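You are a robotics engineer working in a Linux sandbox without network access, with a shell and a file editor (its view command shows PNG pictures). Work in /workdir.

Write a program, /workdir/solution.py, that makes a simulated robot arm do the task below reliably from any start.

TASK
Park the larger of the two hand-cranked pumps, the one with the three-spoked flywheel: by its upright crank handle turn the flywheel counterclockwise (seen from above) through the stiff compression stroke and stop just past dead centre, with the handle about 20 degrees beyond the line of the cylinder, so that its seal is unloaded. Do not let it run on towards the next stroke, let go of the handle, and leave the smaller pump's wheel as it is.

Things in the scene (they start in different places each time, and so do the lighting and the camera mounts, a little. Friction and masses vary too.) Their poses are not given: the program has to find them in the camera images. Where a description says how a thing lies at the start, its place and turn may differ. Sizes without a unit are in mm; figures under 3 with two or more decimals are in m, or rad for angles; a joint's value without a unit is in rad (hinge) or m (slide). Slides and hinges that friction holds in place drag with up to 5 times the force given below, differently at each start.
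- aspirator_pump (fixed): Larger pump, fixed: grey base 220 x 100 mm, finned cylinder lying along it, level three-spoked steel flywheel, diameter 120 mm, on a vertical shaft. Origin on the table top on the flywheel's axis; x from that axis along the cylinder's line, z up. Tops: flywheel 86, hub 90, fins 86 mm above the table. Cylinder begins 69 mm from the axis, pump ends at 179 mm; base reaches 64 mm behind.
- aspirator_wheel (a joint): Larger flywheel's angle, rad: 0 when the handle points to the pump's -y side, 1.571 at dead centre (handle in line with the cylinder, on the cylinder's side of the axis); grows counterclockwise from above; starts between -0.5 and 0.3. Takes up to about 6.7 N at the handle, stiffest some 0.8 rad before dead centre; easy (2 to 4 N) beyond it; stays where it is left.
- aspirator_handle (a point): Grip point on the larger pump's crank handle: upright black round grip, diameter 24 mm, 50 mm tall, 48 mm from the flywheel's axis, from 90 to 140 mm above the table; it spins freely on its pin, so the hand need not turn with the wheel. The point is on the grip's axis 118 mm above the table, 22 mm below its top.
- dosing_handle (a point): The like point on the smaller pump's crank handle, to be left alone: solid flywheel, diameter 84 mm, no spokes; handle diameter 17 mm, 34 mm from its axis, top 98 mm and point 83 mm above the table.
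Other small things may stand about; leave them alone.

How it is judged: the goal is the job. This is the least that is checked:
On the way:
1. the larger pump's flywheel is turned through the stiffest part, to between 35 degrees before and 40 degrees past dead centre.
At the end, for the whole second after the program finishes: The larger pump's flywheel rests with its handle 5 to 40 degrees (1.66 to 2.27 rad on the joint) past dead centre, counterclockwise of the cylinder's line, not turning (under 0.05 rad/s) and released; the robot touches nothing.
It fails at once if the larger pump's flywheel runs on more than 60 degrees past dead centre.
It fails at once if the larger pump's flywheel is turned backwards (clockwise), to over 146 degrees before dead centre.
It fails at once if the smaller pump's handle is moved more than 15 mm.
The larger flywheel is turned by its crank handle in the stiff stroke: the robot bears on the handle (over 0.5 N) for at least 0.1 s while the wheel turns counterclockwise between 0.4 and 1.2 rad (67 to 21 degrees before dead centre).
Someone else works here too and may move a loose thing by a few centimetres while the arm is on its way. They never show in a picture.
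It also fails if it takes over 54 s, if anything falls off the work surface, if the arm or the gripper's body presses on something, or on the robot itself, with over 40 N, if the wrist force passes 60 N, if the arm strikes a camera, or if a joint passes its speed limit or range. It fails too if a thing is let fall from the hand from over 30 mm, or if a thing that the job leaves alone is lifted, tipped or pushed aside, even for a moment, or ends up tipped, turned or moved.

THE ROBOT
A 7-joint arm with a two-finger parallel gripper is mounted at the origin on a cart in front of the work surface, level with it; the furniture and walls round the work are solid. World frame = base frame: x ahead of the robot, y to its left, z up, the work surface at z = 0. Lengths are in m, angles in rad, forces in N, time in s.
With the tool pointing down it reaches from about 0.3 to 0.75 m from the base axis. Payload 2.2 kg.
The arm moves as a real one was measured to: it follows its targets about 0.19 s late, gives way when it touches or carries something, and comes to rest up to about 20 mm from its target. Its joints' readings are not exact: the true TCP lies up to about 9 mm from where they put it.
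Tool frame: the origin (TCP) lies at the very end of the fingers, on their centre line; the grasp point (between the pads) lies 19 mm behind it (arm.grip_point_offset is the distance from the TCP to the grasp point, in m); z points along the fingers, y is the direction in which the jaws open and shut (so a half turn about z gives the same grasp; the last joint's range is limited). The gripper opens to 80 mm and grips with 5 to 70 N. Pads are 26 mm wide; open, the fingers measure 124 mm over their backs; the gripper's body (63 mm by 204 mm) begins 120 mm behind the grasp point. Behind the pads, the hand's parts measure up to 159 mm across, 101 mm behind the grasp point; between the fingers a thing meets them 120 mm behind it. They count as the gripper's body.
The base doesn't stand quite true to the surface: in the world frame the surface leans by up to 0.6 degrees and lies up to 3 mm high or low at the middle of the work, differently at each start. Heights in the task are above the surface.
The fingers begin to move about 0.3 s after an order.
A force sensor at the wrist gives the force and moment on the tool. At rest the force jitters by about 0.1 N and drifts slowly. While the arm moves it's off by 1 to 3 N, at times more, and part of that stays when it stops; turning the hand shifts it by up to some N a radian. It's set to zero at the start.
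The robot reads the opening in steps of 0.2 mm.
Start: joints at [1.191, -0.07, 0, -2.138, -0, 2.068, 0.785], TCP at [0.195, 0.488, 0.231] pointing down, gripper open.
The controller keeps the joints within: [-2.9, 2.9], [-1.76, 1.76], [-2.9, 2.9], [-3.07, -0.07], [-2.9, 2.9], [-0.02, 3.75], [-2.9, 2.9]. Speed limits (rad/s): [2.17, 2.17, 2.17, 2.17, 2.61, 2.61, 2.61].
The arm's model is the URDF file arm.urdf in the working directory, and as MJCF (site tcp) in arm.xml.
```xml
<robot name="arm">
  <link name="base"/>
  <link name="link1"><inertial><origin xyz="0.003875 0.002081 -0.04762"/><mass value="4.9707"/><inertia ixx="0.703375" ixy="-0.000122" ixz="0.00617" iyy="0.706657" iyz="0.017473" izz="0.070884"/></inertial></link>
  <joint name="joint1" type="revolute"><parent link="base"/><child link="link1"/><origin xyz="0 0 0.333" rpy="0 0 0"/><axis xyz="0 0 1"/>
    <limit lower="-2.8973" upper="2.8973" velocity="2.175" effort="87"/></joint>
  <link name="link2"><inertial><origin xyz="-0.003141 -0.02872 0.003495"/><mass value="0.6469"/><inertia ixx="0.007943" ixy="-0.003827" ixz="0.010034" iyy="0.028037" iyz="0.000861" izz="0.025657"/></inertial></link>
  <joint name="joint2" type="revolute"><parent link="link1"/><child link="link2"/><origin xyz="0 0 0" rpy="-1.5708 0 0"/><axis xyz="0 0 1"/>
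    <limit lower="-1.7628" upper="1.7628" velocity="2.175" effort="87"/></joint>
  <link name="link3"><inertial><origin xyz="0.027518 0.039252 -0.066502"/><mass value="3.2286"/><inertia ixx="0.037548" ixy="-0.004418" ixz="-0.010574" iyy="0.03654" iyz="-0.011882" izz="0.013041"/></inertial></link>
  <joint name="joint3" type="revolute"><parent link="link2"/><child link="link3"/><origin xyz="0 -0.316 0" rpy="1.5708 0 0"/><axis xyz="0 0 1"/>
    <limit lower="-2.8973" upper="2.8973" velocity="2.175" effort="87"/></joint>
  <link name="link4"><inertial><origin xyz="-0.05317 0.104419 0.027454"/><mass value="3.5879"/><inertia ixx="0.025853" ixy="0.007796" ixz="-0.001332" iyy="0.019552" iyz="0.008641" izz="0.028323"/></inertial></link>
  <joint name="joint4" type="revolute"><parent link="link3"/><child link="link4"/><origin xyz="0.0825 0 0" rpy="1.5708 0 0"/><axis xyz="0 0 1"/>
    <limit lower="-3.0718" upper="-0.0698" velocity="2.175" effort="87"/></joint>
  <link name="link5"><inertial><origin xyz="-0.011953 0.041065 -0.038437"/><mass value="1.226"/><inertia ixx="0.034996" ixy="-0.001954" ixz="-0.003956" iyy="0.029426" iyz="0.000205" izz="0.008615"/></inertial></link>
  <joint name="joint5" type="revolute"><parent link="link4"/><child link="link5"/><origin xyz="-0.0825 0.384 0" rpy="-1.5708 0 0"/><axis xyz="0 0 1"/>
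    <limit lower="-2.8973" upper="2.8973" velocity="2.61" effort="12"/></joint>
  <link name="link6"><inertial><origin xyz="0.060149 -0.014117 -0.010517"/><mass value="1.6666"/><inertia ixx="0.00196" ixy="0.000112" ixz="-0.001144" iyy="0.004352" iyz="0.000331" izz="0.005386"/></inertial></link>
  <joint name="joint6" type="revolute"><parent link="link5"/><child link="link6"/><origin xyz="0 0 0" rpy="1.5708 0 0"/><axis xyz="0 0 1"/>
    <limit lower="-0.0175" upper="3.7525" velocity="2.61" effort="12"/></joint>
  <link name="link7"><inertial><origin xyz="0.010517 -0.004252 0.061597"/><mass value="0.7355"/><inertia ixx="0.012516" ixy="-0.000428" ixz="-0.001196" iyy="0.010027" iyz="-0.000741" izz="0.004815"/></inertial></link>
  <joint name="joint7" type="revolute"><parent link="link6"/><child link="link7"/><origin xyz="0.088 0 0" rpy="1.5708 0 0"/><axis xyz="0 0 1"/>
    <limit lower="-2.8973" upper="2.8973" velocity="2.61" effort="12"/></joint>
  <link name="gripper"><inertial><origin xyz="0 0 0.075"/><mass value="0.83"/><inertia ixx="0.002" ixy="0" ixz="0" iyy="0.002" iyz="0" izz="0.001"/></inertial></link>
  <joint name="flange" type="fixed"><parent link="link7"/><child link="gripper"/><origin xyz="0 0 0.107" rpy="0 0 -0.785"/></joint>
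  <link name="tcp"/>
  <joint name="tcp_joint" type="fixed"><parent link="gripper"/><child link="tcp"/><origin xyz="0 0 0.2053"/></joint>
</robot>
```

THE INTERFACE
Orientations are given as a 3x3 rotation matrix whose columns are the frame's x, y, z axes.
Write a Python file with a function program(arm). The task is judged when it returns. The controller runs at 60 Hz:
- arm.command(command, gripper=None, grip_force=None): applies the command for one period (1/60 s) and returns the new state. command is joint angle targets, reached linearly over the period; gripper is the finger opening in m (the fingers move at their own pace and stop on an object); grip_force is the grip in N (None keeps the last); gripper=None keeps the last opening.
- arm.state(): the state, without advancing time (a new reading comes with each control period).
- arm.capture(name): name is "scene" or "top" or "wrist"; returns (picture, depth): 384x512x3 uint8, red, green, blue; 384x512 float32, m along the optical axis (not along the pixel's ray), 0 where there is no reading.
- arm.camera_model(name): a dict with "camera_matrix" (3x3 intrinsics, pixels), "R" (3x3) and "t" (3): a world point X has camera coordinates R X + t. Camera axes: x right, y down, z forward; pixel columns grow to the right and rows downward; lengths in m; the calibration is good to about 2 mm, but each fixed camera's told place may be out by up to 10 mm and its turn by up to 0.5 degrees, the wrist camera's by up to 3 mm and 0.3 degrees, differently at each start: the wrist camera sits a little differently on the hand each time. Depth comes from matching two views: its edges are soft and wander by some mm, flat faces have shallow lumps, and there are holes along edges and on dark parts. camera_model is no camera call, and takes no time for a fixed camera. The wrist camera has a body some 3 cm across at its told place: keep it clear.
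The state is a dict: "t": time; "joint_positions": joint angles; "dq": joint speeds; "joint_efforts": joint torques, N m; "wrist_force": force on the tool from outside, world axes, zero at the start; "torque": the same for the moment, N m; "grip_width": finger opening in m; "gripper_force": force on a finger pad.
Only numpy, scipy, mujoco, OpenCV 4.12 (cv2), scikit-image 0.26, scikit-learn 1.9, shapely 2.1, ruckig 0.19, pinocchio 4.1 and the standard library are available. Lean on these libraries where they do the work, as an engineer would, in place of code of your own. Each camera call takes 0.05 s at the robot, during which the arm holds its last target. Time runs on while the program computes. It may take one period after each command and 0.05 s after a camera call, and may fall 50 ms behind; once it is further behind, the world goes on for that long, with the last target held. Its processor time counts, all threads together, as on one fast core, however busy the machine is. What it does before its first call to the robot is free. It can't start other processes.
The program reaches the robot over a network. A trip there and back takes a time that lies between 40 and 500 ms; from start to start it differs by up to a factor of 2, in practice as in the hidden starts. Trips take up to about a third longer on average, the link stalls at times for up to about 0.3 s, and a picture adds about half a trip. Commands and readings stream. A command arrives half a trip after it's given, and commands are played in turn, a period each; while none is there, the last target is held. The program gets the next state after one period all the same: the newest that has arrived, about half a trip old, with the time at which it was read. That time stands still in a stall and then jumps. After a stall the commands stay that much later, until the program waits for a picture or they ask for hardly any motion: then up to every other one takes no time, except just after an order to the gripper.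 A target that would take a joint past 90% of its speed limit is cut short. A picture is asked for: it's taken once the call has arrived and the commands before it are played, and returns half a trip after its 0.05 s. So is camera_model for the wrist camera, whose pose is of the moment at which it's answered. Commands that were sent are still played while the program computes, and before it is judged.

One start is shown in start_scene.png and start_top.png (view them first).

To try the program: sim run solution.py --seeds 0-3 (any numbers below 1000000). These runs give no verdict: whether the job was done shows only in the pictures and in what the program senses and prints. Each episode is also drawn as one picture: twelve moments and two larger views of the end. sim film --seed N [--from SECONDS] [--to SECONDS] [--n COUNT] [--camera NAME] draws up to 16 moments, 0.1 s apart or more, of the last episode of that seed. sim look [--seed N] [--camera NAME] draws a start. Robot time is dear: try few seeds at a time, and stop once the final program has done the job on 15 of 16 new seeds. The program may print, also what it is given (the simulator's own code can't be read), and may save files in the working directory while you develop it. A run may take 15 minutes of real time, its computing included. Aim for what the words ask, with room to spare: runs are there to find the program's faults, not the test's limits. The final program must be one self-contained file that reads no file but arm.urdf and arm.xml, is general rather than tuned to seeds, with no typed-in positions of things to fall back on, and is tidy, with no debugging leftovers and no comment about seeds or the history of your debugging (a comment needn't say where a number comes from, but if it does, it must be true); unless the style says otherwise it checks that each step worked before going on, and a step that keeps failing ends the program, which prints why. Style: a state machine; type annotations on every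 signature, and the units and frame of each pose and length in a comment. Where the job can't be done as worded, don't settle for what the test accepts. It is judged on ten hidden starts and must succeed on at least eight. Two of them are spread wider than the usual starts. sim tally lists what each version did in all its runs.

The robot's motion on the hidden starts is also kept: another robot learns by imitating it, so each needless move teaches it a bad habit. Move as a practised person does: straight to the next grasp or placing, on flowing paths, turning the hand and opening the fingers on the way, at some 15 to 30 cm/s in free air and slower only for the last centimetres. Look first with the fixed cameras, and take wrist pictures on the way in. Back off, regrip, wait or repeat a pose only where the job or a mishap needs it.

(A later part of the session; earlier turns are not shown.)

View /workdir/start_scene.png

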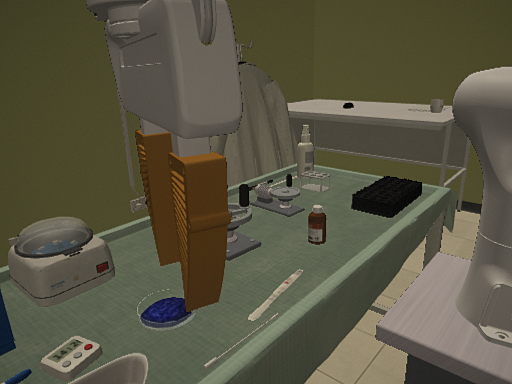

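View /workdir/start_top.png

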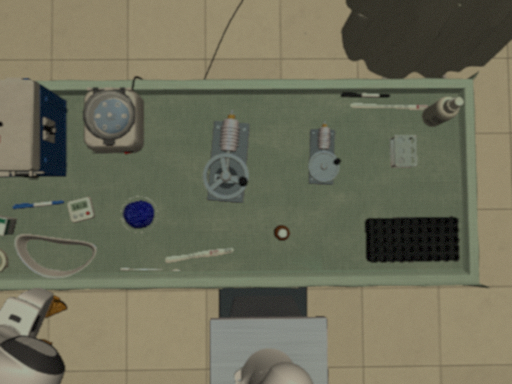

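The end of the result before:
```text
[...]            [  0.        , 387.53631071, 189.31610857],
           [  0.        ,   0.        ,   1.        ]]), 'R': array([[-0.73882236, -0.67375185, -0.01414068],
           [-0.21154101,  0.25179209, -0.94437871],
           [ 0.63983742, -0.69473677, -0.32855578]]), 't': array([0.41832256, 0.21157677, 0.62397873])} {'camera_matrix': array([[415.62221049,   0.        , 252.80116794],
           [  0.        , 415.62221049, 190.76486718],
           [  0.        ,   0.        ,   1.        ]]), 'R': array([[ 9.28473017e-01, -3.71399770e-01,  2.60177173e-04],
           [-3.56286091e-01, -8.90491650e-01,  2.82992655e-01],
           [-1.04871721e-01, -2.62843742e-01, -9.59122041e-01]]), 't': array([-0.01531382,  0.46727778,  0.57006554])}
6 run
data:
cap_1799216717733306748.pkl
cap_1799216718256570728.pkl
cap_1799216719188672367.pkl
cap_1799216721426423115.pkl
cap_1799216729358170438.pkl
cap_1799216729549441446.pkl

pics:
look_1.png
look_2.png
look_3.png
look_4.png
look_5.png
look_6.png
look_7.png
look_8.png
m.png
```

```bash
cd /workdir; cat > v.py <<'E'
import pickle,glob,cv2,numpy as np,mujoco
rows=[]
for f in sorted(glob.glob('data/cap*'))[:6]:
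    d=pickle.load(open(f,'rb'))
    (im,dep),c=d['top']
    K,R,t=c['camera_matrix'],c['R'],c['t']
    v,u=np.mgrid[:384,:512]
    P=np.stack([(u-K[0,2])/K[0,0]*dep,(v-K[1,2])/K[1,1]*dep,dep],-1)
    W=(P-t)@R
    z=cv2.applyColorMap(np.clip((W[...,2]+.02)/.17*255,0,255).astype('u1'),cv2.COLORMAP_TURBO); z[dep==0]=0
    a=np.hstack([im[90:260,160:400,::-1],z[90:260,160:400]])
    rows.append(cv2.resize(a,None,fx=2,fy=2,interpolation=cv2.INTER_NEAREST))
    print(-R.T@t, -d['scene'][1]['R'].T@d['scene'][1]['t'])
cv2.imwrite('pics/m.png',np.hstack([np.vstack(rows[:3]),np.vstack(rows[3:])]))
m=mujoco.MjModel.from_xml_path('arm.xml');dd=mujoco.MjData(m);dd.qpos[:]=d['s']['joint_positions'];mujoco.mj_forward(m,dd)
p=dd.site_xpos[0];Rt=dd.site_xmat[0].reshape(3,3);c=d['wrist'][1]
print(p,Rt);print('cam in tool',Rt.T@(-c['R'].T@c['t']-p),'\n',Rt.T@c['R'].T)
E
python v.py
```

View /workdir/pics/m.png

```text
[0.42202624 0.01374635 1.43439175] [-0.05908683  0.63509092  0.4124718 ]
[0.44638041 0.03390648 1.40223349] [-0.03115382  0.65479442  0.40800291]
[0.4251623  0.01941371 1.42614973] [-0.0515837   0.64933957  0.40829603]
[0.4401875  0.03445903 1.41225609] [-0.05234521  0.63273933  0.41135264]
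[0.41238767 0.01831944 1.42833781] [-0.04542172  0.66207321  0.41073578]
[0.44568718 0.03422201 1.39995604] [-0.03942663  0.66153494  0.43407312]
[0.19457511 0.48745254 0.22908356] [[ 3.70727430e-01  9.28740722e-01 -1.35818327e-03]
 [ 9.28734543e-01 -3.70729918e-01 -3.38771500e-03]
 [-3.64982805e-03 -5.47284448e-06 -9.99993339e-01]]
cam in tool [ 0.08396649  0.01565116 -0.185744  ] 
 [[-7.21399310e-04 -9.60144271e-01 -2.79503951e-01]
 [ 9.99999705e-01 -7.66258737e-04  5.12330466e-05]
 [-2.63363461e-04 -2.79503832e-01  9.60144540e-01]]
```

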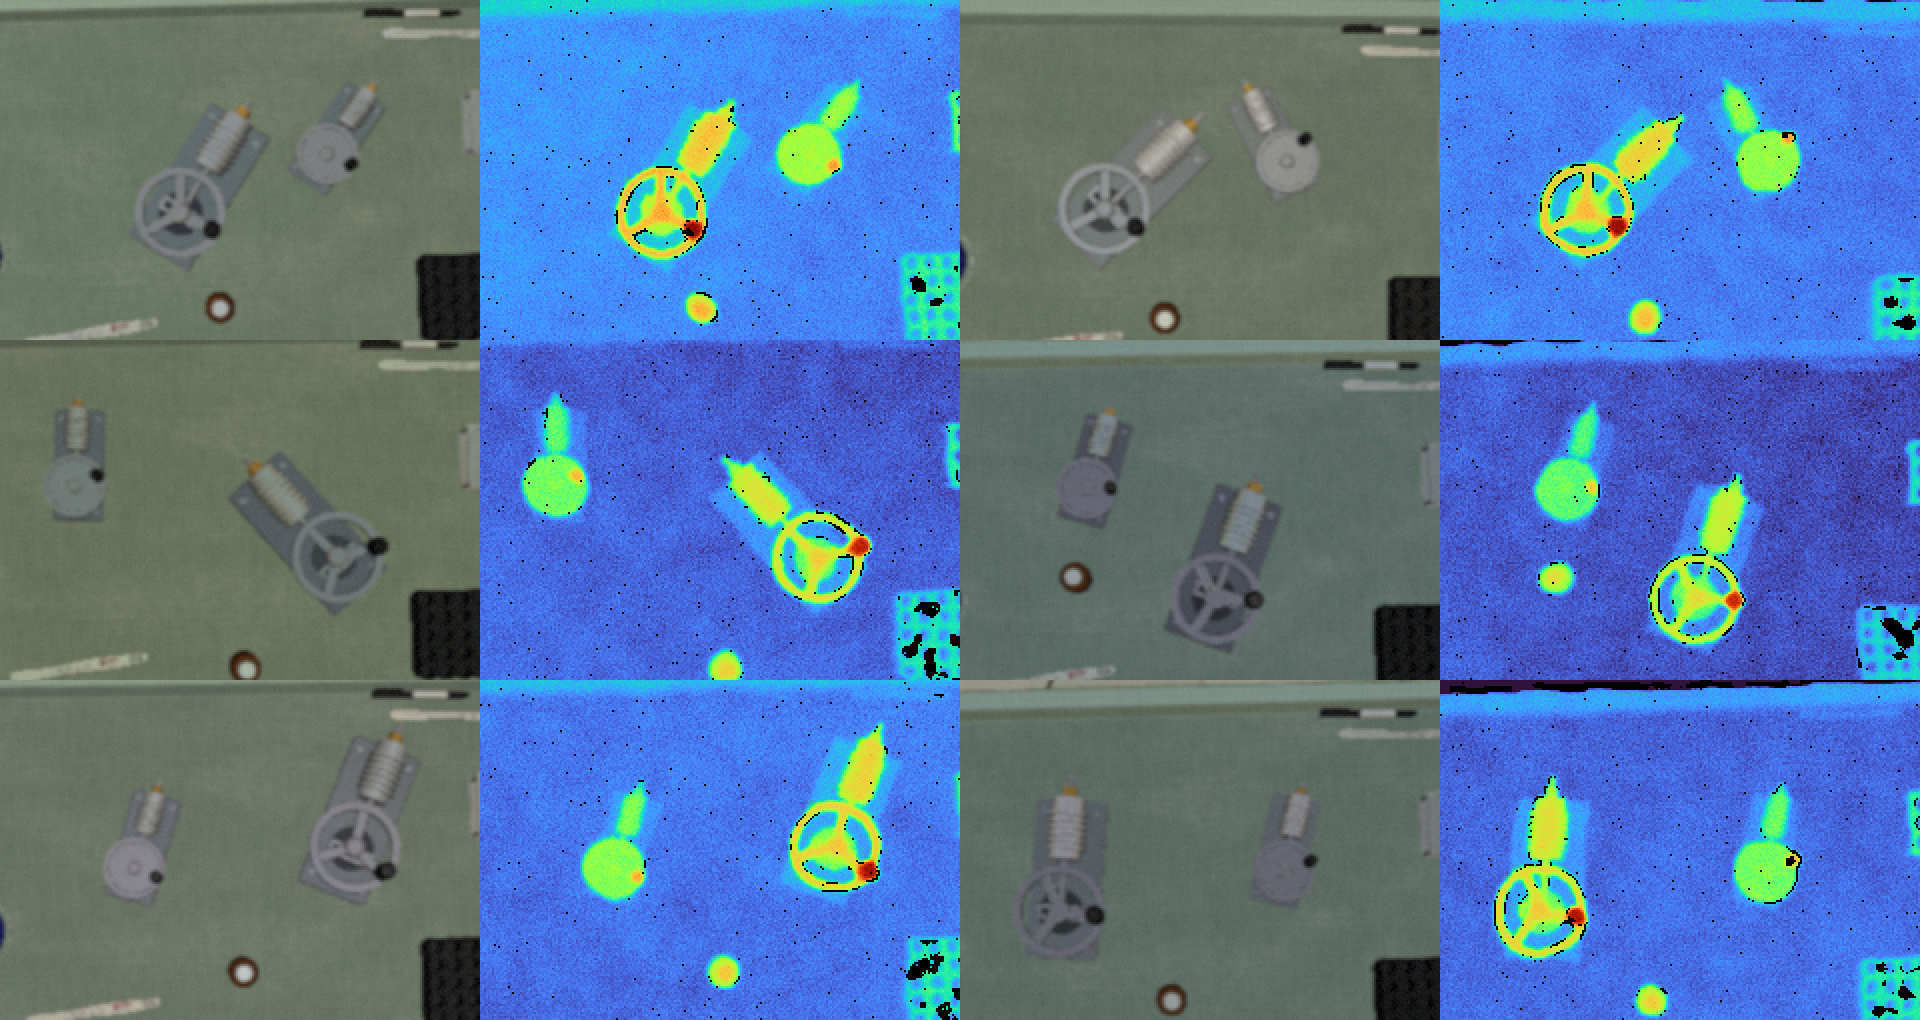

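```bash
cd /workdir; cat > v2.py <<'E'
import pickle,glob,cv2,numpy as np,time
from scipy.optimize import least_squares
import matplotlib
E
python v2.py; cat > v2.py <<'E'
import pickle,glob,cv2,numpy as np,time
from scipy.optimize import least_squares
for f in sorted(glob.glob('data/cap*'))[:6]:
  d=pickle.load(open(f,'rb'))
  for nm in ('top','top2'):
    (im,dep),c=d[nm]
    K,R,t=c['camera_matrix'],c['R'],c['t']
    v,u=np.nonzero(dep>0);z=dep[v,u]
    W=(np.c_[(u-K[0,2])/K[0,0]*z,(v-K[1,2])/K[1,1]*z,z]-t)@R
    W=W[(np.hypot(W[:,0],W[:,1])<.9)&(W[:,0]>.2)&(W[:,2]>-.05)]
    s=W[::5];pl=np.array([0,0,np.median(s[:,2])]);A=np.c_[s[:,:2],np.ones(len(s))]
    for tol in(.015,.008,.005,.005):
        k=abs(s[:,2]-A@pl)<tol;pl=np.linalg.lstsq(A[k],s[k,2],rcond=None)[0]
    h=W[:,2]-W[:,:2]@pl[:2]-pl[2]
    g=.003;o=np.array([.2,-.9]);ij=((W[(h>.068)&(h<.15),:2]-o)/g).astype(int)
    occ=np.zeros((240,600),'f4');occ[ij[:,0],ij[:,1]]=1
    r=np.hypot(*np.mgrid[-26:27,-26:27])*g
    T=np.zeros_like(r);
    for a,b,w in((.05,.06,1),(.066,.076,-1),(.032,.044,-.5)):
        k=(r>=a)&(r<=b);T[k]=w/k.sum()
    sc=cv2.filter2D(occ,-1,T.astype('f4'));i=np.unravel_index(sc.argmax(),sc.shape);C=o+(np.array(i)+.5)*g
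    s2=sc.copy();cv2.circle(s2,(int(i[1]),int(i[0])),12,0,-1)
    rr=np.hypot(*(W[:,:2]-C).T)
    print(pl.round(4),C.round(3),sc.max().round(2),s2.max().round(2),np.histogram(rr[(h>.075)&(h<.095)],np.arange(.04,.072,.002))[0],np.median(h[(rr>.052)&(rr<.058)]).round(4))
E
python v2.py
```

```text
[0.0034 0.0092 0.009 ] [0.492 0.055] 0.61 0.18 [ 5  3  5  4  9 35 59 78 37  3  0  0  0  0  0] 0.0775
[0.0029 0.0089 0.0093] [0.492 0.058] 0.6 0.17 [ 4  1  3  7 15 29 55 72 43 11  3  0  0  0  0] 0.0781
[-0.0116  0.0049  0.0059] [ 0.46  -0.148] 0.59 0.16 [ 6  3  5  6 25 59 72 56 33  3  2  0  1  0  0] 0.0769
[-0.0125  0.0049  0.0064] [ 0.46  -0.145] 0.6 0.16 [ 4  4  3  7 14 47 91 70 29  2  1  0  0  0  1] 0.0767
[ 0.0065 -0.0039  0.0009] [ 0.54  -0.178] 0.57 0.21 [ 6  5  6  3 22 44 63 65 49 11  0  0  0  0  1] 0.0745
[ 0.006  -0.0039  0.0012] [ 0.54  -0.178] 0.56 0.2 [ 4  5  5  5 21 43 67 64 45 11  1  0  0  0  1] 0.0753
[-0.0035  0.006   0.0087] [0.51  0.112] 0.66 0.18 [ 2  1  4  4  7 30 79 84 60 14  1  0  0  1  3] 0.0788
[-0.0031  0.0055  0.0085] [0.51  0.116] 0.61 0.17 [ 4  5  4  6 28 64 72 59 31  7  3  0  0  0  0] 0.0788
[-0.0023  0.0073 -0.0026] [ 0.43  -0.043] 0.59 0.17 [ 4  4  5  8 14 35 64 59 25  6  2  0  0  0  1] 0.0764
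[-0.0018  0.0077 -0.0029] [ 0.43  -0.043] 0.57 0.19 [ 5  3  3  8 17 54 75 53 14  0  0  0  0  0  0] 0.0765
[-0.0094 -0.0009  0.0068] [0.49  0.154] 0.64 0.18 [ 3  5  5  7  9 42 77 80 49 14  0  0  0  0  0] 0.077
[-0.0086 -0.0006  0.0064] [0.49  0.154] 0.6 0.18 [ 5  2  6  5 13 45 77 68 39  8  0  0  0  0  0] 0.0768
Traceback (most recent call last):
  File "/workdir/v2.py", line 3, in <module>
    import matplotlib
ModuleNotFoundError: No module named 'matplotlib'
```

```bash
cd /workdir; cat > probe.py <<'E'
import pickle,time,numpy as np,cv2,mujoco
from scipy.spatial.transform import Rotation as Ro
m=mujoco.MjModel.from_xml_path('arm.xml');dd=mujoco.MjData(m)
def fk(q):
    dd.qpos[:]=q;mujoco.mj_kinematics(m,dd);return dd.site_xpos[0].copy(),dd.site_xmat[0].reshape(3,3).copy()
def Rd(y): c,s=np.cos(y),np.sin(y);return np.array([[c,s,0],[s,-c,0],[0,0,-1]])
def ik(q,p,y):
    q=q.copy();J=np.zeros((6,7))
    for _ in range(3):
        a,R=fk(q);mujoco.mj_comPos(m,dd);mujoco.mj_jacSite(m,dd,J[:3],J[3:],0)
        e=np.r_[p-a,Ro.from_matrix(Rd(y)@R.T).as_rotvec()]
        k=[0,1,3,4,5,6];q[k]+=np.linalg.solve(J[:,k],e)
    return q
def program(arm):
    L=[];caps=[]
    (im,dep),c=arm.capture('top'),arm.camera_model('top');caps.append(('top',im,dep,c,arm.state()))
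    K,R,t=c['camera_matrix'],c['R'],c['t']
    v,u=np.nonzero(dep>0);z=dep[v,u]
    W=(np.c_[(u-K[0,2])/K[0,0]*z,(v-K[1,2])/K[1,1]*z,z]-t)@R
    W=W[(np.hypot(W[:,0],W[:,1])<.9)&(W[:,0]>.2)&(W[:,2]>-.05)]
    s=W[::5];pl=np.array([0,0,np.median(s[:,2])]);A=np.c_[s[:,:2],np.ones(len(s))]
    for tol in(.015,.008,.005,.005):
        k=abs(s[:,2]-A@pl)<tol;pl=np.linalg.lstsq(A[k],s[k,2],rcond=None)[0]
    h=W[:,2]-W[:,:2]@pl[:2]-pl[2]
    g=.003;o=np.array([.2,-.9]);ij=((W[(h>.066)&(h<.15),:2]-o)/g).astype(int)
    occ=np.zeros((240,600),'f4');occ[ij[:,0],ij[:,1]]=1
    r=np.hypot(*np.mgrid[-26:27,-26:27])*g
    T=np.zeros_like(r);
    for a,b,w in((.05,.06,1),(.066,.076,-1),(.032,.044,-.5)):
        k=(r>=a)&(r<=b);T[k]=w/k.sum()
    sc=cv2.filter2D(occ,-1,T.astype('f4'));i=np.unravel_index(sc.argmax(),sc.shape);C=o+(np.array(i)+.5)*g
    D=W[:,:2]-C;rr=np.hypot(*D.T);an=np.arctan2(D[:,1],D[:,0])
    a=an[(rr>.075)&(rr<.14)&(h>.06)&(h<.1)];yaw=np.median(a)
    H=np.median(W[(rr<.07)&(h>.11),:2],0);print(C,yaw,H)
    q=arm.state()['joint_positions'].copy();q=np.array([1.191, -0.07, 0, -2.138, -0, 2.068, 0.785])
    cur=[q]
    def step(p,y,gr=None):
        cur[0]=ik(cur[0],p,y);s=arm.command(cur[0],gripper=gr);L.append((cur[0].copy(),p.copy(),s))
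    def mv(p1,y1,T,gr=None):
        p0,R0=fk(cur[0]);y0=np.arctan2(R0[1,0],R0[0,0]);n=int(T*60)
        for i in range(1,n+1):
            x=i/n;x=x**3*(10-15*x+6*x*x);step(p0+(p1-p0)*x,y0+(y1-y0)*x,gr)
    P=np.r_[H,.19]
    mv(P,yaw,3,.056);mv(P,yaw,1.)
    im,dep=arm.capture('wrist');caps.append(('wrist',im,dep,arm.camera_model('wrist'),arm.state()))
    a0=np.arctan2(*(H-C)[::-1]);n=180
    for i in range(1,n+1):
        x=i/n;x=x**3*(10-15*x+6*x*x);a=a0+(yaw+.35-a0)*x
        P=np.r_[H+.048*np.array([np.cos(a)-np.cos(a0),np.sin(a)-np.sin(a0)]),.19];step(P,yaw)
    mv(P,yaw,1.)
    im,dep=arm.capture('wrist');caps.append(('wrist',im,dep,arm.camera_model('wrist'),arm.state()))
    pickle.dump((L,caps),open(f'data/probe_{time.time_ns()}.pkl','wb'))
E
sim run probe.py --seeds 0-2
cat > v3.py <<'E'
import pickle,glob,cv2,numpy as np
from probe import fk
np.set_printoptions(precision=1,suppress=True,linewidth=200)
rows=[]
for f in sorted(glob.glob('data/probe*')):
    L,caps=pickle.load(open(f,'rb'));row=[]
    for n,im,dep,c,s in caps[1:]:
        K,R,t=c['camera_matrix'],c['R'],c['t']
        v,u=np.mgrid[:384,:512]
        W=(np.stack([(u-K[0,2])/K[0,0]*dep,(v-K[1,2])/K[1,1]*dep,dep],-1)-t)@R
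        z=cv2.applyColorMap(np.clip((W[...,2]+.02)/.17*255,0,255).astype('u1'),cv2.COLORMAP_TURBO); z[dep==0]=0
        row+=[im[...,::-1],z]
    rows.append(np.hstack(row))
    print(f)
    for i in range(0,len(L),15):
        q,p,s=L[i];print(i,round(s['t'],2),p*1e3,(fk(s['joint_positions'])[0]-p)*1e3,(s['joint_positions']-q)*1e3,s['wrist_force'],round(s['grip_width']*1e3,1))
cv2.imwrite('pics/m.png',np.vstack(rows))
E
python v3.py
```

View /workdir/pics/m.png

```text
seed 0: ran (10.93 s)
  peaks (forces smoothed over 0.04 s; joint_speed as a share of its limit): {'wrist_N': 0.65, 'joint_speed': 0.33}
  printed:
    [0.5105 0.1125] -0.775621058813202 [0.4871956 0.0722711]
seed 1: ran (10.62 s)
  peaks (forces smoothed over 0.04 s; joint_speed as a share of its limit): {'wrist_N': 0.89, 'joint_speed': 0.58}
  printed:
    [ 0.4595 -0.1485] 0.7411433260533578 [ 0.47164655 -0.19145462]
seed 2: ran (10.84 s)
  peaks (forces smoothed over 0.04 s; joint_speed as a share of its limit): {'wrist_N': 0.66, 'joint_speed': 0.38}
  printed:
    [0.4925 0.0585] -0.6439192779594733 [0.46927829 0.01368256]
seed 0 drawn, picture: /workdir/pics/film_9_0.png
seed 1 drawn, picture: /workdir/pics/film_9_1.png
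seed 2 drawn, picture: /workdir/pics/film_9_2.png
3 run
data/probe_1799216884068863235.pkl
0 0.24 [194.6 487.6 231.1] [-0.1 -0.2 -2. ] [-0.   4.2 -0.   0.5  0.   0.  -0. ] [0.  0.1 0.1] 80.4
15 0.49 [196.3 483.5 230.8] [-1.8  4.  -1.7] [ 6.  13.5 -0.  11.9  0.  -2.1  3.2] [-0.  -0.2 -0.1] 80.4
30 0.74 [205.4 461.3 229.5] [-10.8  26.2  -0.4] [ 39.1  62.3  -0.   70.7   0.  -12.   21.7] [ 0.  -0.1  0.2] 78.9
45 0.99 [225.  413.3 226.6] [-26.8  68.4  -0.9] [108.2 160.6   0.  175.8   0.  -26.5  69.4] [-0.2  0.6  0.2] 57.7
60 1.23 [255.1 339.5 222.1] [-41.2 112.6  -1. ] [202.5 254.6  -0.  261.5   0.  -33.4 144.3] [-0.7  1.5 -0. ] 56.0
75 1.47 [293.4 245.5 216.4] [-53.6 150.8   3.5] [331.4 286.7  -1.8 278.9   0.  -28.  246.7] [ 0.4  2.2 -1.3] 56.0
90 1.73 [336.  141.  210.1] [-59.3 168.3   7.3] [450.1 198.6  -7.7 191.9   0.  -31.7 346. ] [-1.3 -0.3 -0.1] 56.0
105 1.98 [378.4  37.3 203.8] [-65.1 174.7   9.1] [504.   16.   -9.8  45.    0.  -63.3 389.9] [-1.   0.9  0.5] 56.0
120 2.23 [415.8 -54.5 198.3] [-62.6 157.7   9.9] [ 422.8 -164.   -11.5 -105.7    0.   -79.8  316.4] [ 3.4  0.9 -1.4] 56.0
135 2.48 [ 444.6 -125.1  194. ] [-60.6 126.9   8.8] [ 287.4 -261.5  -11.6 -215.8    0.   -44.7  202.2] [ 1.  -0.2 -1. ] 56.0
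150 2.73 [ 462.7 -169.5  191.3] [-49.4  89.4   7.5] [ 169.3 -233.4  -11.6 -217.3    0.   -10.3  111.7] [-0.3 -1.2  1.5] 56.0
165 2.99 [ 470.5 -188.6  190.2] [-30.5  46.9   2.5] [  80.2 -132.1  -11.6 -137.3    0.     2.    52.5] [-1.  -0.8 -0.3] 56.0
180 3.24 [ 471.6 -191.5  190. ] [-14.8  15.3  -2.6] [ 28.7 -46.  -11.6 -57.5   0.    2.6  22.6] [ 0.2  0.1 -1.2] 56.0
195 3.48 [ 471.6 -191.5  190. ] [-7.1  3.9 -4.5] [ 13.1 -10.4 -11.6 -22.2   0.    2.6  15. ] [ 0.4 -0.1 -0.2] 56.0
210 3.73 [ 471.6 -191.5  190. ] [-5.5  3.1 -4.1] [ 12.8  -6.5 -11.5 -17.1   0.    2.6  14.9] [ 0.   0.3 -0.3] 56.0
225 3.99 [ 471.6 -191.5  190. ] [-5.4  3.  -4.1] [ 12.8  -6.5 -11.5 -17.    0.    2.6  14.9] [-0.1  0.3 -0.3] 56.0
240 4.74 [ 471.6 -191.5  190. ] [-5.4  3.  -4.1] [ 12.8  -6.5 -11.5 -17.    0.    2.6  14.9] [ 0.1  0.2 -0.3] 56.0
255 4.99 [ 472.3 -191.3  190. ] [-6.1  2.8 -4.1] [ 11.9  -8.1 -11.5 -18.8   0.    2.9  14.1] [-0.3  0.2 -0.3] 56.0
270 5.24 [ 475.9 -190.   190. ] [-9.6  1.6 -4. ] [  7.1 -16.3 -11.5 -28.3   0.    4.2   9.3] [-0.3  0.4 -0.4] 56.0
285 5.49 [ 483.1 -186.5  190. ] [-16.   -2.   -3.4] [ -4.4 -31.5 -11.1 -44.9   0.    7.   -2.2] [-0.1  0.1 -0.2] 56.0
300 5.74 [ 492.9 -178.8  190. ] [-21.6  -8.9  -3. ] [-24.8 -42.1  -6.5 -56.9   0.   10.6 -22.6] [-0.5  0.4 -0. ] 56.0
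315 5.98 [ 501.9 -165.9  190. ] [-22.9 -18.9  -3.1] [-46.4 -38.1  -2.6 -53.6   0.   13.1 -51.4] [-1.4 -0.8 -0.2] 56.0
330 6.25 [ 506.4 -149.   190. ] [-16.3 -26.3  -3.6] [-54.9 -16.4  -2.5 -29.6   0.   12.7 -73.6] [-0.1  0.6  0.7] 56.0
345 6.47 [ 504.6 -131.7  190. ] [ -6.5 -30.2  -4.2] [-57.1  11.7  -1.8   2.5   0.    9.  -76.9] [ 0.6 -0.4 -0.7] 56.0
360 6.73 [ 497.9 -117.8  190. ] [  5.7 -26.5  -4.3] [-45.4  40.7  -1.4  36.5   0.    3.9 -65.3] [-0.4 -1.1  0.7] 56.0
375 6.99 [ 490. -109.  190.] [ 17.  -20.5  -5. ] [-29.8  68.8  -1.4  67.5   0.   -0.6 -49.9] [ 0.3 -0.  -0. ] 56.0
390 7.23 [ 484.  -104.5  190. ] [ 18.3 -14.2  -7.4] [-18.   76.9  -1.4  71.1   0.   -3.3 -38.2] [ 0.1 -0.4 -0.8] 56.0
405 7.48 [ 481.2 -102.9  190. ] [12.9 -8.9 -6.4] [-10.5  58.8  -1.4  52.2   0.   -4.4 -30.7] [-0.   0.   0.3] 56.0
420 7.72 [ 480.7 -102.7  190. ] [ 7.3 -6.  -5.5] [ -7.5  40.6  -1.4  33.5   0.   -4.5 -27.4] [0.1 0.1 0.4] 56.0
435 8.0 [ 480.7 -102.7  190. ] [ 4.2 -4.9 -5.4] [ -6.7  31.7  -1.4  23.8   0.   -4.5 -26.4] [0.  0.1 0.4] 56.0
450 8.24 [ 480.7 -102.7  190. ] [ 3.9 -4.9 -5.5] [ -6.7  31.2  -1.4  23.    0.   -4.5 -26.4] [ 0.  -0.1  0.2] 56.0
465 8.49 [ 480.7 -102.7  190. ] [ 3.9 -4.9 -5.5] [ -6.7  31.2  -1.4  23.    0.   -4.5 -26.4] [0.3 0.  0.1] 56.0
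data/probe_1799216884543156362.pkl
0 0.27 [194.6 487.6 231.1] [-0.1 -0.2 -2. ] [-0.   4.2  0.   0.5  0.   0.  -0. ] [ 0.1 -0.1  0.1] 80.4
15 0.52 [196.3 484.7 230.8] [-1.8  2.7 -1.7] [ 5.  10.1  0.   8.   0.  -1.6 -6.2] [-0.  -0.2 -0.1] 80.4
30 0.78 [205.3 469.3 229.5] [-10.7  18.2  -0.4] [ 32.6  40.8   0.   46.6   0.   -9.5 -38.6] [-0.  -0.1  0.1] 80.3
45 1.02 [224.7 435.8 226.6] [-27.7  49.5   1.3] [  90.3  103.3   -0.   120.5    0.   -23.6 -102.1] [-0.1  0.1  0.8] 59.8
60 1.27 [254.6 384.2 222.1] [-42.3  82.1  -0.1] [ 158.2  172.1   -0.2  189.8    0.   -38.8 -153.1] [-1.1 -0.8  0.9] 56.0
75 1.52 [292.6 318.7 216.4] [-55.1 106.9   3.1] [ 235.4  192.1   -1.8  210.3    0.   -50.6 -177.2] [ 0.7  0.8 -2.2] 56.0
90 1.77 [334.8 245.7 210.1] [-62.5 121.1   6.2] [ 303.2  154.    -4.5  171.5    0.   -52.5 -175.2] [-0.2 -0.2 -0.5] 56.0
105 2.02 [376.8 173.3 203.8] [-64.4 121.8   7.2] [ 331.8   69.7   -7.    91.6    0.   -56.  -164.4] [-1.5  2.  -0.4] 56.0
120 2.24 [413.9 109.3 198.3] [-66.1 119.7   7.8] [ 330.7  -19.6   -7.9   10.1    0.   -59.9 -169. ] [-1.   0.2  0.4] 56.0
135 2.52 [442.4  60.  194. ] [-52.7  86.7   7.5] [ 232.   -86.3   -8.1  -56.9    0.   -49.5 -150.3] [-0.1 -1.3  1.3] 56.0
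150 2.77 [460.4  29.  191.3] [-44.3  57.1   4.3] [ 147.9 -109.1   -8.1  -93.3    0.   -26.2 -124.9] [-0.2  1.3 -1.7] 56.0
165 3.02 [468.1  15.7 190.2] [-29.9  28.7   0.8] [ 74.6 -76.8  -8.1 -73.5   0.  -14.  -83.1] [ 0.2 -1.  -0.1] 56.0
180 3.27 [469.3  13.7 190. ] [-16.    7.4  -2.2] [ 24.7 -32.3  -8.1 -36.4   0.  -10.5 -44.6] [ 0.  -0.5 -0.9] 56.0
195 3.52 [469.3  13.7 190. ] [-10.2   0.   -3.7] [  8.2 -11.4  -8.1 -18.1   0.  -10.4 -26.8] [ 0.4 -0.   0.3] 56.0
210 3.75 [469.3  13.7 190. ] [-9.2 -0.2 -3.6] [  7.6  -8.9  -8.1 -15.3   0.  -10.4 -22.1] [-0.4 -0.2  0.4] 56.0
225 4.02 [469.3  13.7 190. ] [-9.1 -0.2 -3.5] [  7.6  -8.9  -8.1 -15.2   0.  -10.4 -21.5] [-0.5 -0.2  0. ] 56.0
240 4.87 [469.3  13.7 190. ] [-9.1 -0.2 -3.5] [  7.6  -8.9  -8.1 -15.2   0.  -10.4 -21.4] [-0.2 -0.2  0.3] 56.0
255 5.08 [469.7  13.4 190. ] [-9.6  0.  -3.5] [  8.1 -10.2  -8.1 -16.6   0.  -10.3 -20.9] [-0.1 -0.2  0.3] 56.0
270 5.33 [472.2  12.3 190. ] [-12.1   1.2  -3.5] [ 10.7 -17.6  -8.1 -24.4   0.   -9.9 -18.3] [-0.1 -0.2  0.2] 56.0
285 5.61 [477.8  10.3 190. ] [-17.    3.2  -3.1] [ 15.2 -33.5  -8.1 -40.6   0.   -8.6 -13.7] [-0.4 -0.   0.3] 56.0
300 5.87 [486.8   8.5 190. ] [-23.1   3.8  -2.7] [ 16.6 -52.9  -8.1 -61.2   0.   -6.2  -9.8] [-0.6 -0.9  0.1] 56.0
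315 6.1 [498.4   8.8 190. ] [-28.9   1.7  -2.5] [ 12.2 -71.   -8.1 -82.2   0.   -2.1 -10. ] [-0.5  0.1 -0.2] 56.0
330 6.37 [510.8  12.4 190. ] [-30.9  -3.2  -2.4] [  2.6 -78.4  -8.1 -92.8   0.    3.4 -16.6] [-0.4  0.7 -0. ] 56.0
345 6.62 [521.8  19.2 190. ] [-29.3  -9.8  -2.6] [ -9.9 -75.7  -8.1 -93.1   0.    9.2 -29. ] [-0.5 -1.  -0.5] 56.0
360 6.87 [529.6  27.3 190. ] [-23.9 -16.5  -3.1] [-24.7 -62.6  -5.6 -81.7   0.   14.1 -43.8] [ 0.2 -0.2  0.8] 56.0
375 7.12 [534.3  34.8 190. ] [-16.9 -17.4  -3.7] [-28.8 -45.   -2.7 -64.2   0.   17.3 -49. ] [0.7 0.  0.3] 56.0
390 7.36 [536.4  39.8 190. ] [-11.1 -14.   -4.2] [-22.8 -29.7  -2.2 -48.    0.   18.9 -43.4] [-0.4  0.3  0.3] 56.0
405 7.62 [537.2  42.1 190. ] [-6.9 -9.1 -4.5] [-13.9 -17.9  -2.2 -35.1   0.   19.6 -34.8] [ 0.  -0.6  0.4] 56.0
420 7.87 [537.3  42.4 190. ] [-4.7 -5.4 -4.7] [ -7.2 -11.7  -2.2 -28.    0.   19.7 -28.2] [-0.7 -0.2  0. ] 56.0
435 8.11 [537.3  42.4 190. ] [-3.9 -4.1 -4.7] [ -4.8  -9.5  -2.2 -25.4   0.   19.7 -25.8] [ 0.  -0.1  0.4] 56.0
450 8.37 [537.3  42.4 190. ] [-3.8 -4.  -4.6] [ -4.8  -9.2  -2.2 -25.1   0.   19.7 -25.7] [-0.3 -0.1  0.1] 56.0
465 8.6 [537.3  42.4 190. ] [-3.8 -4.  -4.6] [ -4.8  -9.2  -2.2 -25.1   0.   19.7 -25.6] [-0.2 -0.3  0.2] 56.0
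data/probe_1799216884570955996.pkl
0 0.27 [194.6 487.6 231.1] [-0.1 -0.2 -2. ] [-0.   4.2 -0.   0.5  0.   0.  -0. ] [ 0.  -0.1 -0. ] 80.4
15 0.53 [196.4 485.1 230.8] [-1.9  2.4 -1.7] [ 5.   9.  -0.   6.7  0.  -1.4 -7.1] [-0.1  0.1  0.1] 80.4
30 0.79 [206.  471.5 229.5] [-11.4  15.9  -0.4] [ 32.1  33.8  -0.   38.7   0.   -8.6 -44.2] [ 0.1  0.  -0. ] 80.4
45 1.03 [226.7 442.2 226.6] [-30.   43.8   1.9] [  89.2   83.6   -0.   100.4    0.   -21.9 -118.7] [-0.2  0.8  0.7] 63.1
60 1.28 [258.5 397.  222.1] [-47.6  74.8   0.9] [ 156.9  142.2   -0.1  162.5    0.   -38.1 -187.3] [-1.3  0.6  0.1] 56.1
75 1.53 [298.9 339.6 216.4] [-64.7 100.9   3.4] [ 234.   161.2   -1.   185.8    0.   -53.8 -237.6] [-1.3  1.5 -0.7] 56.0
90 1.77 [344.  275.6 210.1] [-75.9 117.8   6.8] [ 300.1  128.1   -3.3  155.6    0.   -59.8 -261.1] [-0.8  2.  -0.7] 56.0
105 2.05 [388.7 212.2 203.8] [-74.  113.4   7.3] [ 308.    49.7   -5.8   76.5    0.   -58.5 -250.1] [2.3 0.5 0.4] 56.0
120 2.29 [428.2 156.1 198.3] [-71.  105.    7.2] [ 287.5  -24.7   -6.7    1.5    0.   -55.  -244.5] [1.6 0.6 0.7] 56.0
135 2.55 [458.6 112.9 194. ] [-60.1  81.3   7.7] [ 218.4  -79.6   -7.1  -55.6    0.   -44.9 -215.5] [ 0.3 -0.6  0.2] 56.0
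150 2.79 [477.7  85.7 191.3] [-50.3  54.8   4.7] [ 146.4 -101.    -7.1  -90.3    0.   -23.8 -172.2] [ 1.  -0.5 -1.5] 56.0
165 3.05 [486.   74.  190.2] [-33.   26.5   0.8] [  73.7  -71.5   -7.1  -72.3    0.   -12.7 -106.8] [ 0.3 -2.2  1.1] 56.0
180 3.3 [487.2  72.3 190. ] [-17.5   6.4  -2.2] [ 25.4 -31.5  -7.1 -37.2   0.  -10.9 -53. ] [ 0.6 -1.5 -0.4] 56.0
195 3.56 [487.2  72.3 190. ] [-10.4  -1.1  -3.8] [  7.6 -11.   -7.1 -18.5   0.  -10.9 -27.4] [ 0.5 -1.3 -0.3] 56.0
210 3.77 [487.2  72.3 190. ] [-9.4 -1.3 -3.7] [  6.9  -8.6  -7.1 -15.7   0.  -10.9 -22.1] [ 0.2 -0.8 -0.2] 56.0
225 4.05 [487.2  72.3 190. ] [-9.4 -1.3 -3.7] [  6.9  -8.6  -7.1 -15.6   0.  -10.9 -21.3] [ 0.1 -0.7 -0.3] 56.0
240 4.94 [487.2  72.3 190. ] [-9.4 -1.3 -3.7] [  6.9  -8.6  -7.1 -15.6   0.  -10.9 -21.2] [ 0.2 -0.7 -0.1] 56.0
255 5.19 [487.6  72.  190. ] [-9.8 -1.1 -3.7] [  7.6  -9.7  -7.1 -16.8   0.  -10.7 -20.6] [ 0.2 -0.7 -0.2] 56.0
270 5.41 [489.9  70.8 190. ] [-12.1   0.2  -3.7] [ 10.7 -15.9  -7.1 -23.7   0.  -10.  -17.5] [ 0.1 -0.6 -0.2] 56.0
285 5.68 [495.1  68.6 190. ] [-16.9   2.4  -3.4] [ 16.5 -29.7  -7.1 -38.8   0.   -8.1 -11.6] [ 0.3 -0.6  0.1] 56.0
300 5.95 [503.6  66.4 190. ] [-22.6   3.4  -3. ] [ 19.8 -47.4  -7.1 -58.5   0.   -4.6  -5.1] [ 0.7 -0.8  0.1] 56.0
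315 6.2 [514.6  65.9 190. ] [-27.7   1.7  -2.8] [ 17.5 -64.2  -7.1 -78.9   0.    0.9  -1.3] [ 0.1 -0.8  0.2] 56.0
330 6.43 [526.7  68.4 190. ] [-31.1  -2.2  -2.8] [ 10.6 -77.2  -7.1 -96.5   0.    8.   -3. ] [-0.4 -0.9 -0.3] 56.0
345 6.69 [537.7  73.7 190. ] [-29.6  -7.2  -3. ] [   0.9  -77.7   -7.1 -100.6    0.    15.7  -10.2] [ 1.3 -0.7  0.2] 56.0
360 6.94 [546.   80.6 190. ] [-24.5 -12.4  -3.4] [ -9.5 -68.3  -7.1 -93.4   0.   22.4 -20.6] [ 0.2 -0.6  0.3] 56.0
375 7.19 [551.2  87.1 190. ] [-17.3 -15.6  -4.1] [-19.5 -52.3  -4.2 -77.6   0.   27.2 -30.8] [ 0.3 -0.6  0.6] 56.0
390 7.43 [553.8  91.7 190. ] [-10.9 -13.9  -4.7] [-19.2 -36.2  -2.5 -60.4   0.   30.  -37.5] [ 0.2 -0.4 -0. ] 56.0
405 7.68 [554.8  93.7 190. ] [-6.  -9.3 -5.1] [-12.3 -22.2  -2.4 -44.6   0.   31.1 -33.4] [-0.3 -0.7  0. ] 56.0
420 7.92 [555.  94. 190.] [-3.  -5.6 -5.3] [ -6.5 -13.3  -2.4 -34.2   0.   31.2 -27.9] [ 0.3 -0.2  0.3] 56.0
435 8.18 [555.  94. 190.] [-1.7 -4.  -5.4] [ -4.1  -9.4  -2.4 -29.5   0.   31.2 -25.6] [ 0.3 -0.7  0. ] 56.0
450 8.45 [555.  94. 190.] [-1.5 -3.9 -5.4] [ -4.   -8.9  -2.4 -28.8   0.   31.2 -25.4] [ 0.2 -0.7  0.3] 56.0
465 8.68 [555.  94. 190.] [-1.4 -3.9 -5.3] [ -4.   -8.9  -2.4 -28.8   0.   31.2 -25.4] [ 0.1 -0.8  0. ] 56.0
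```

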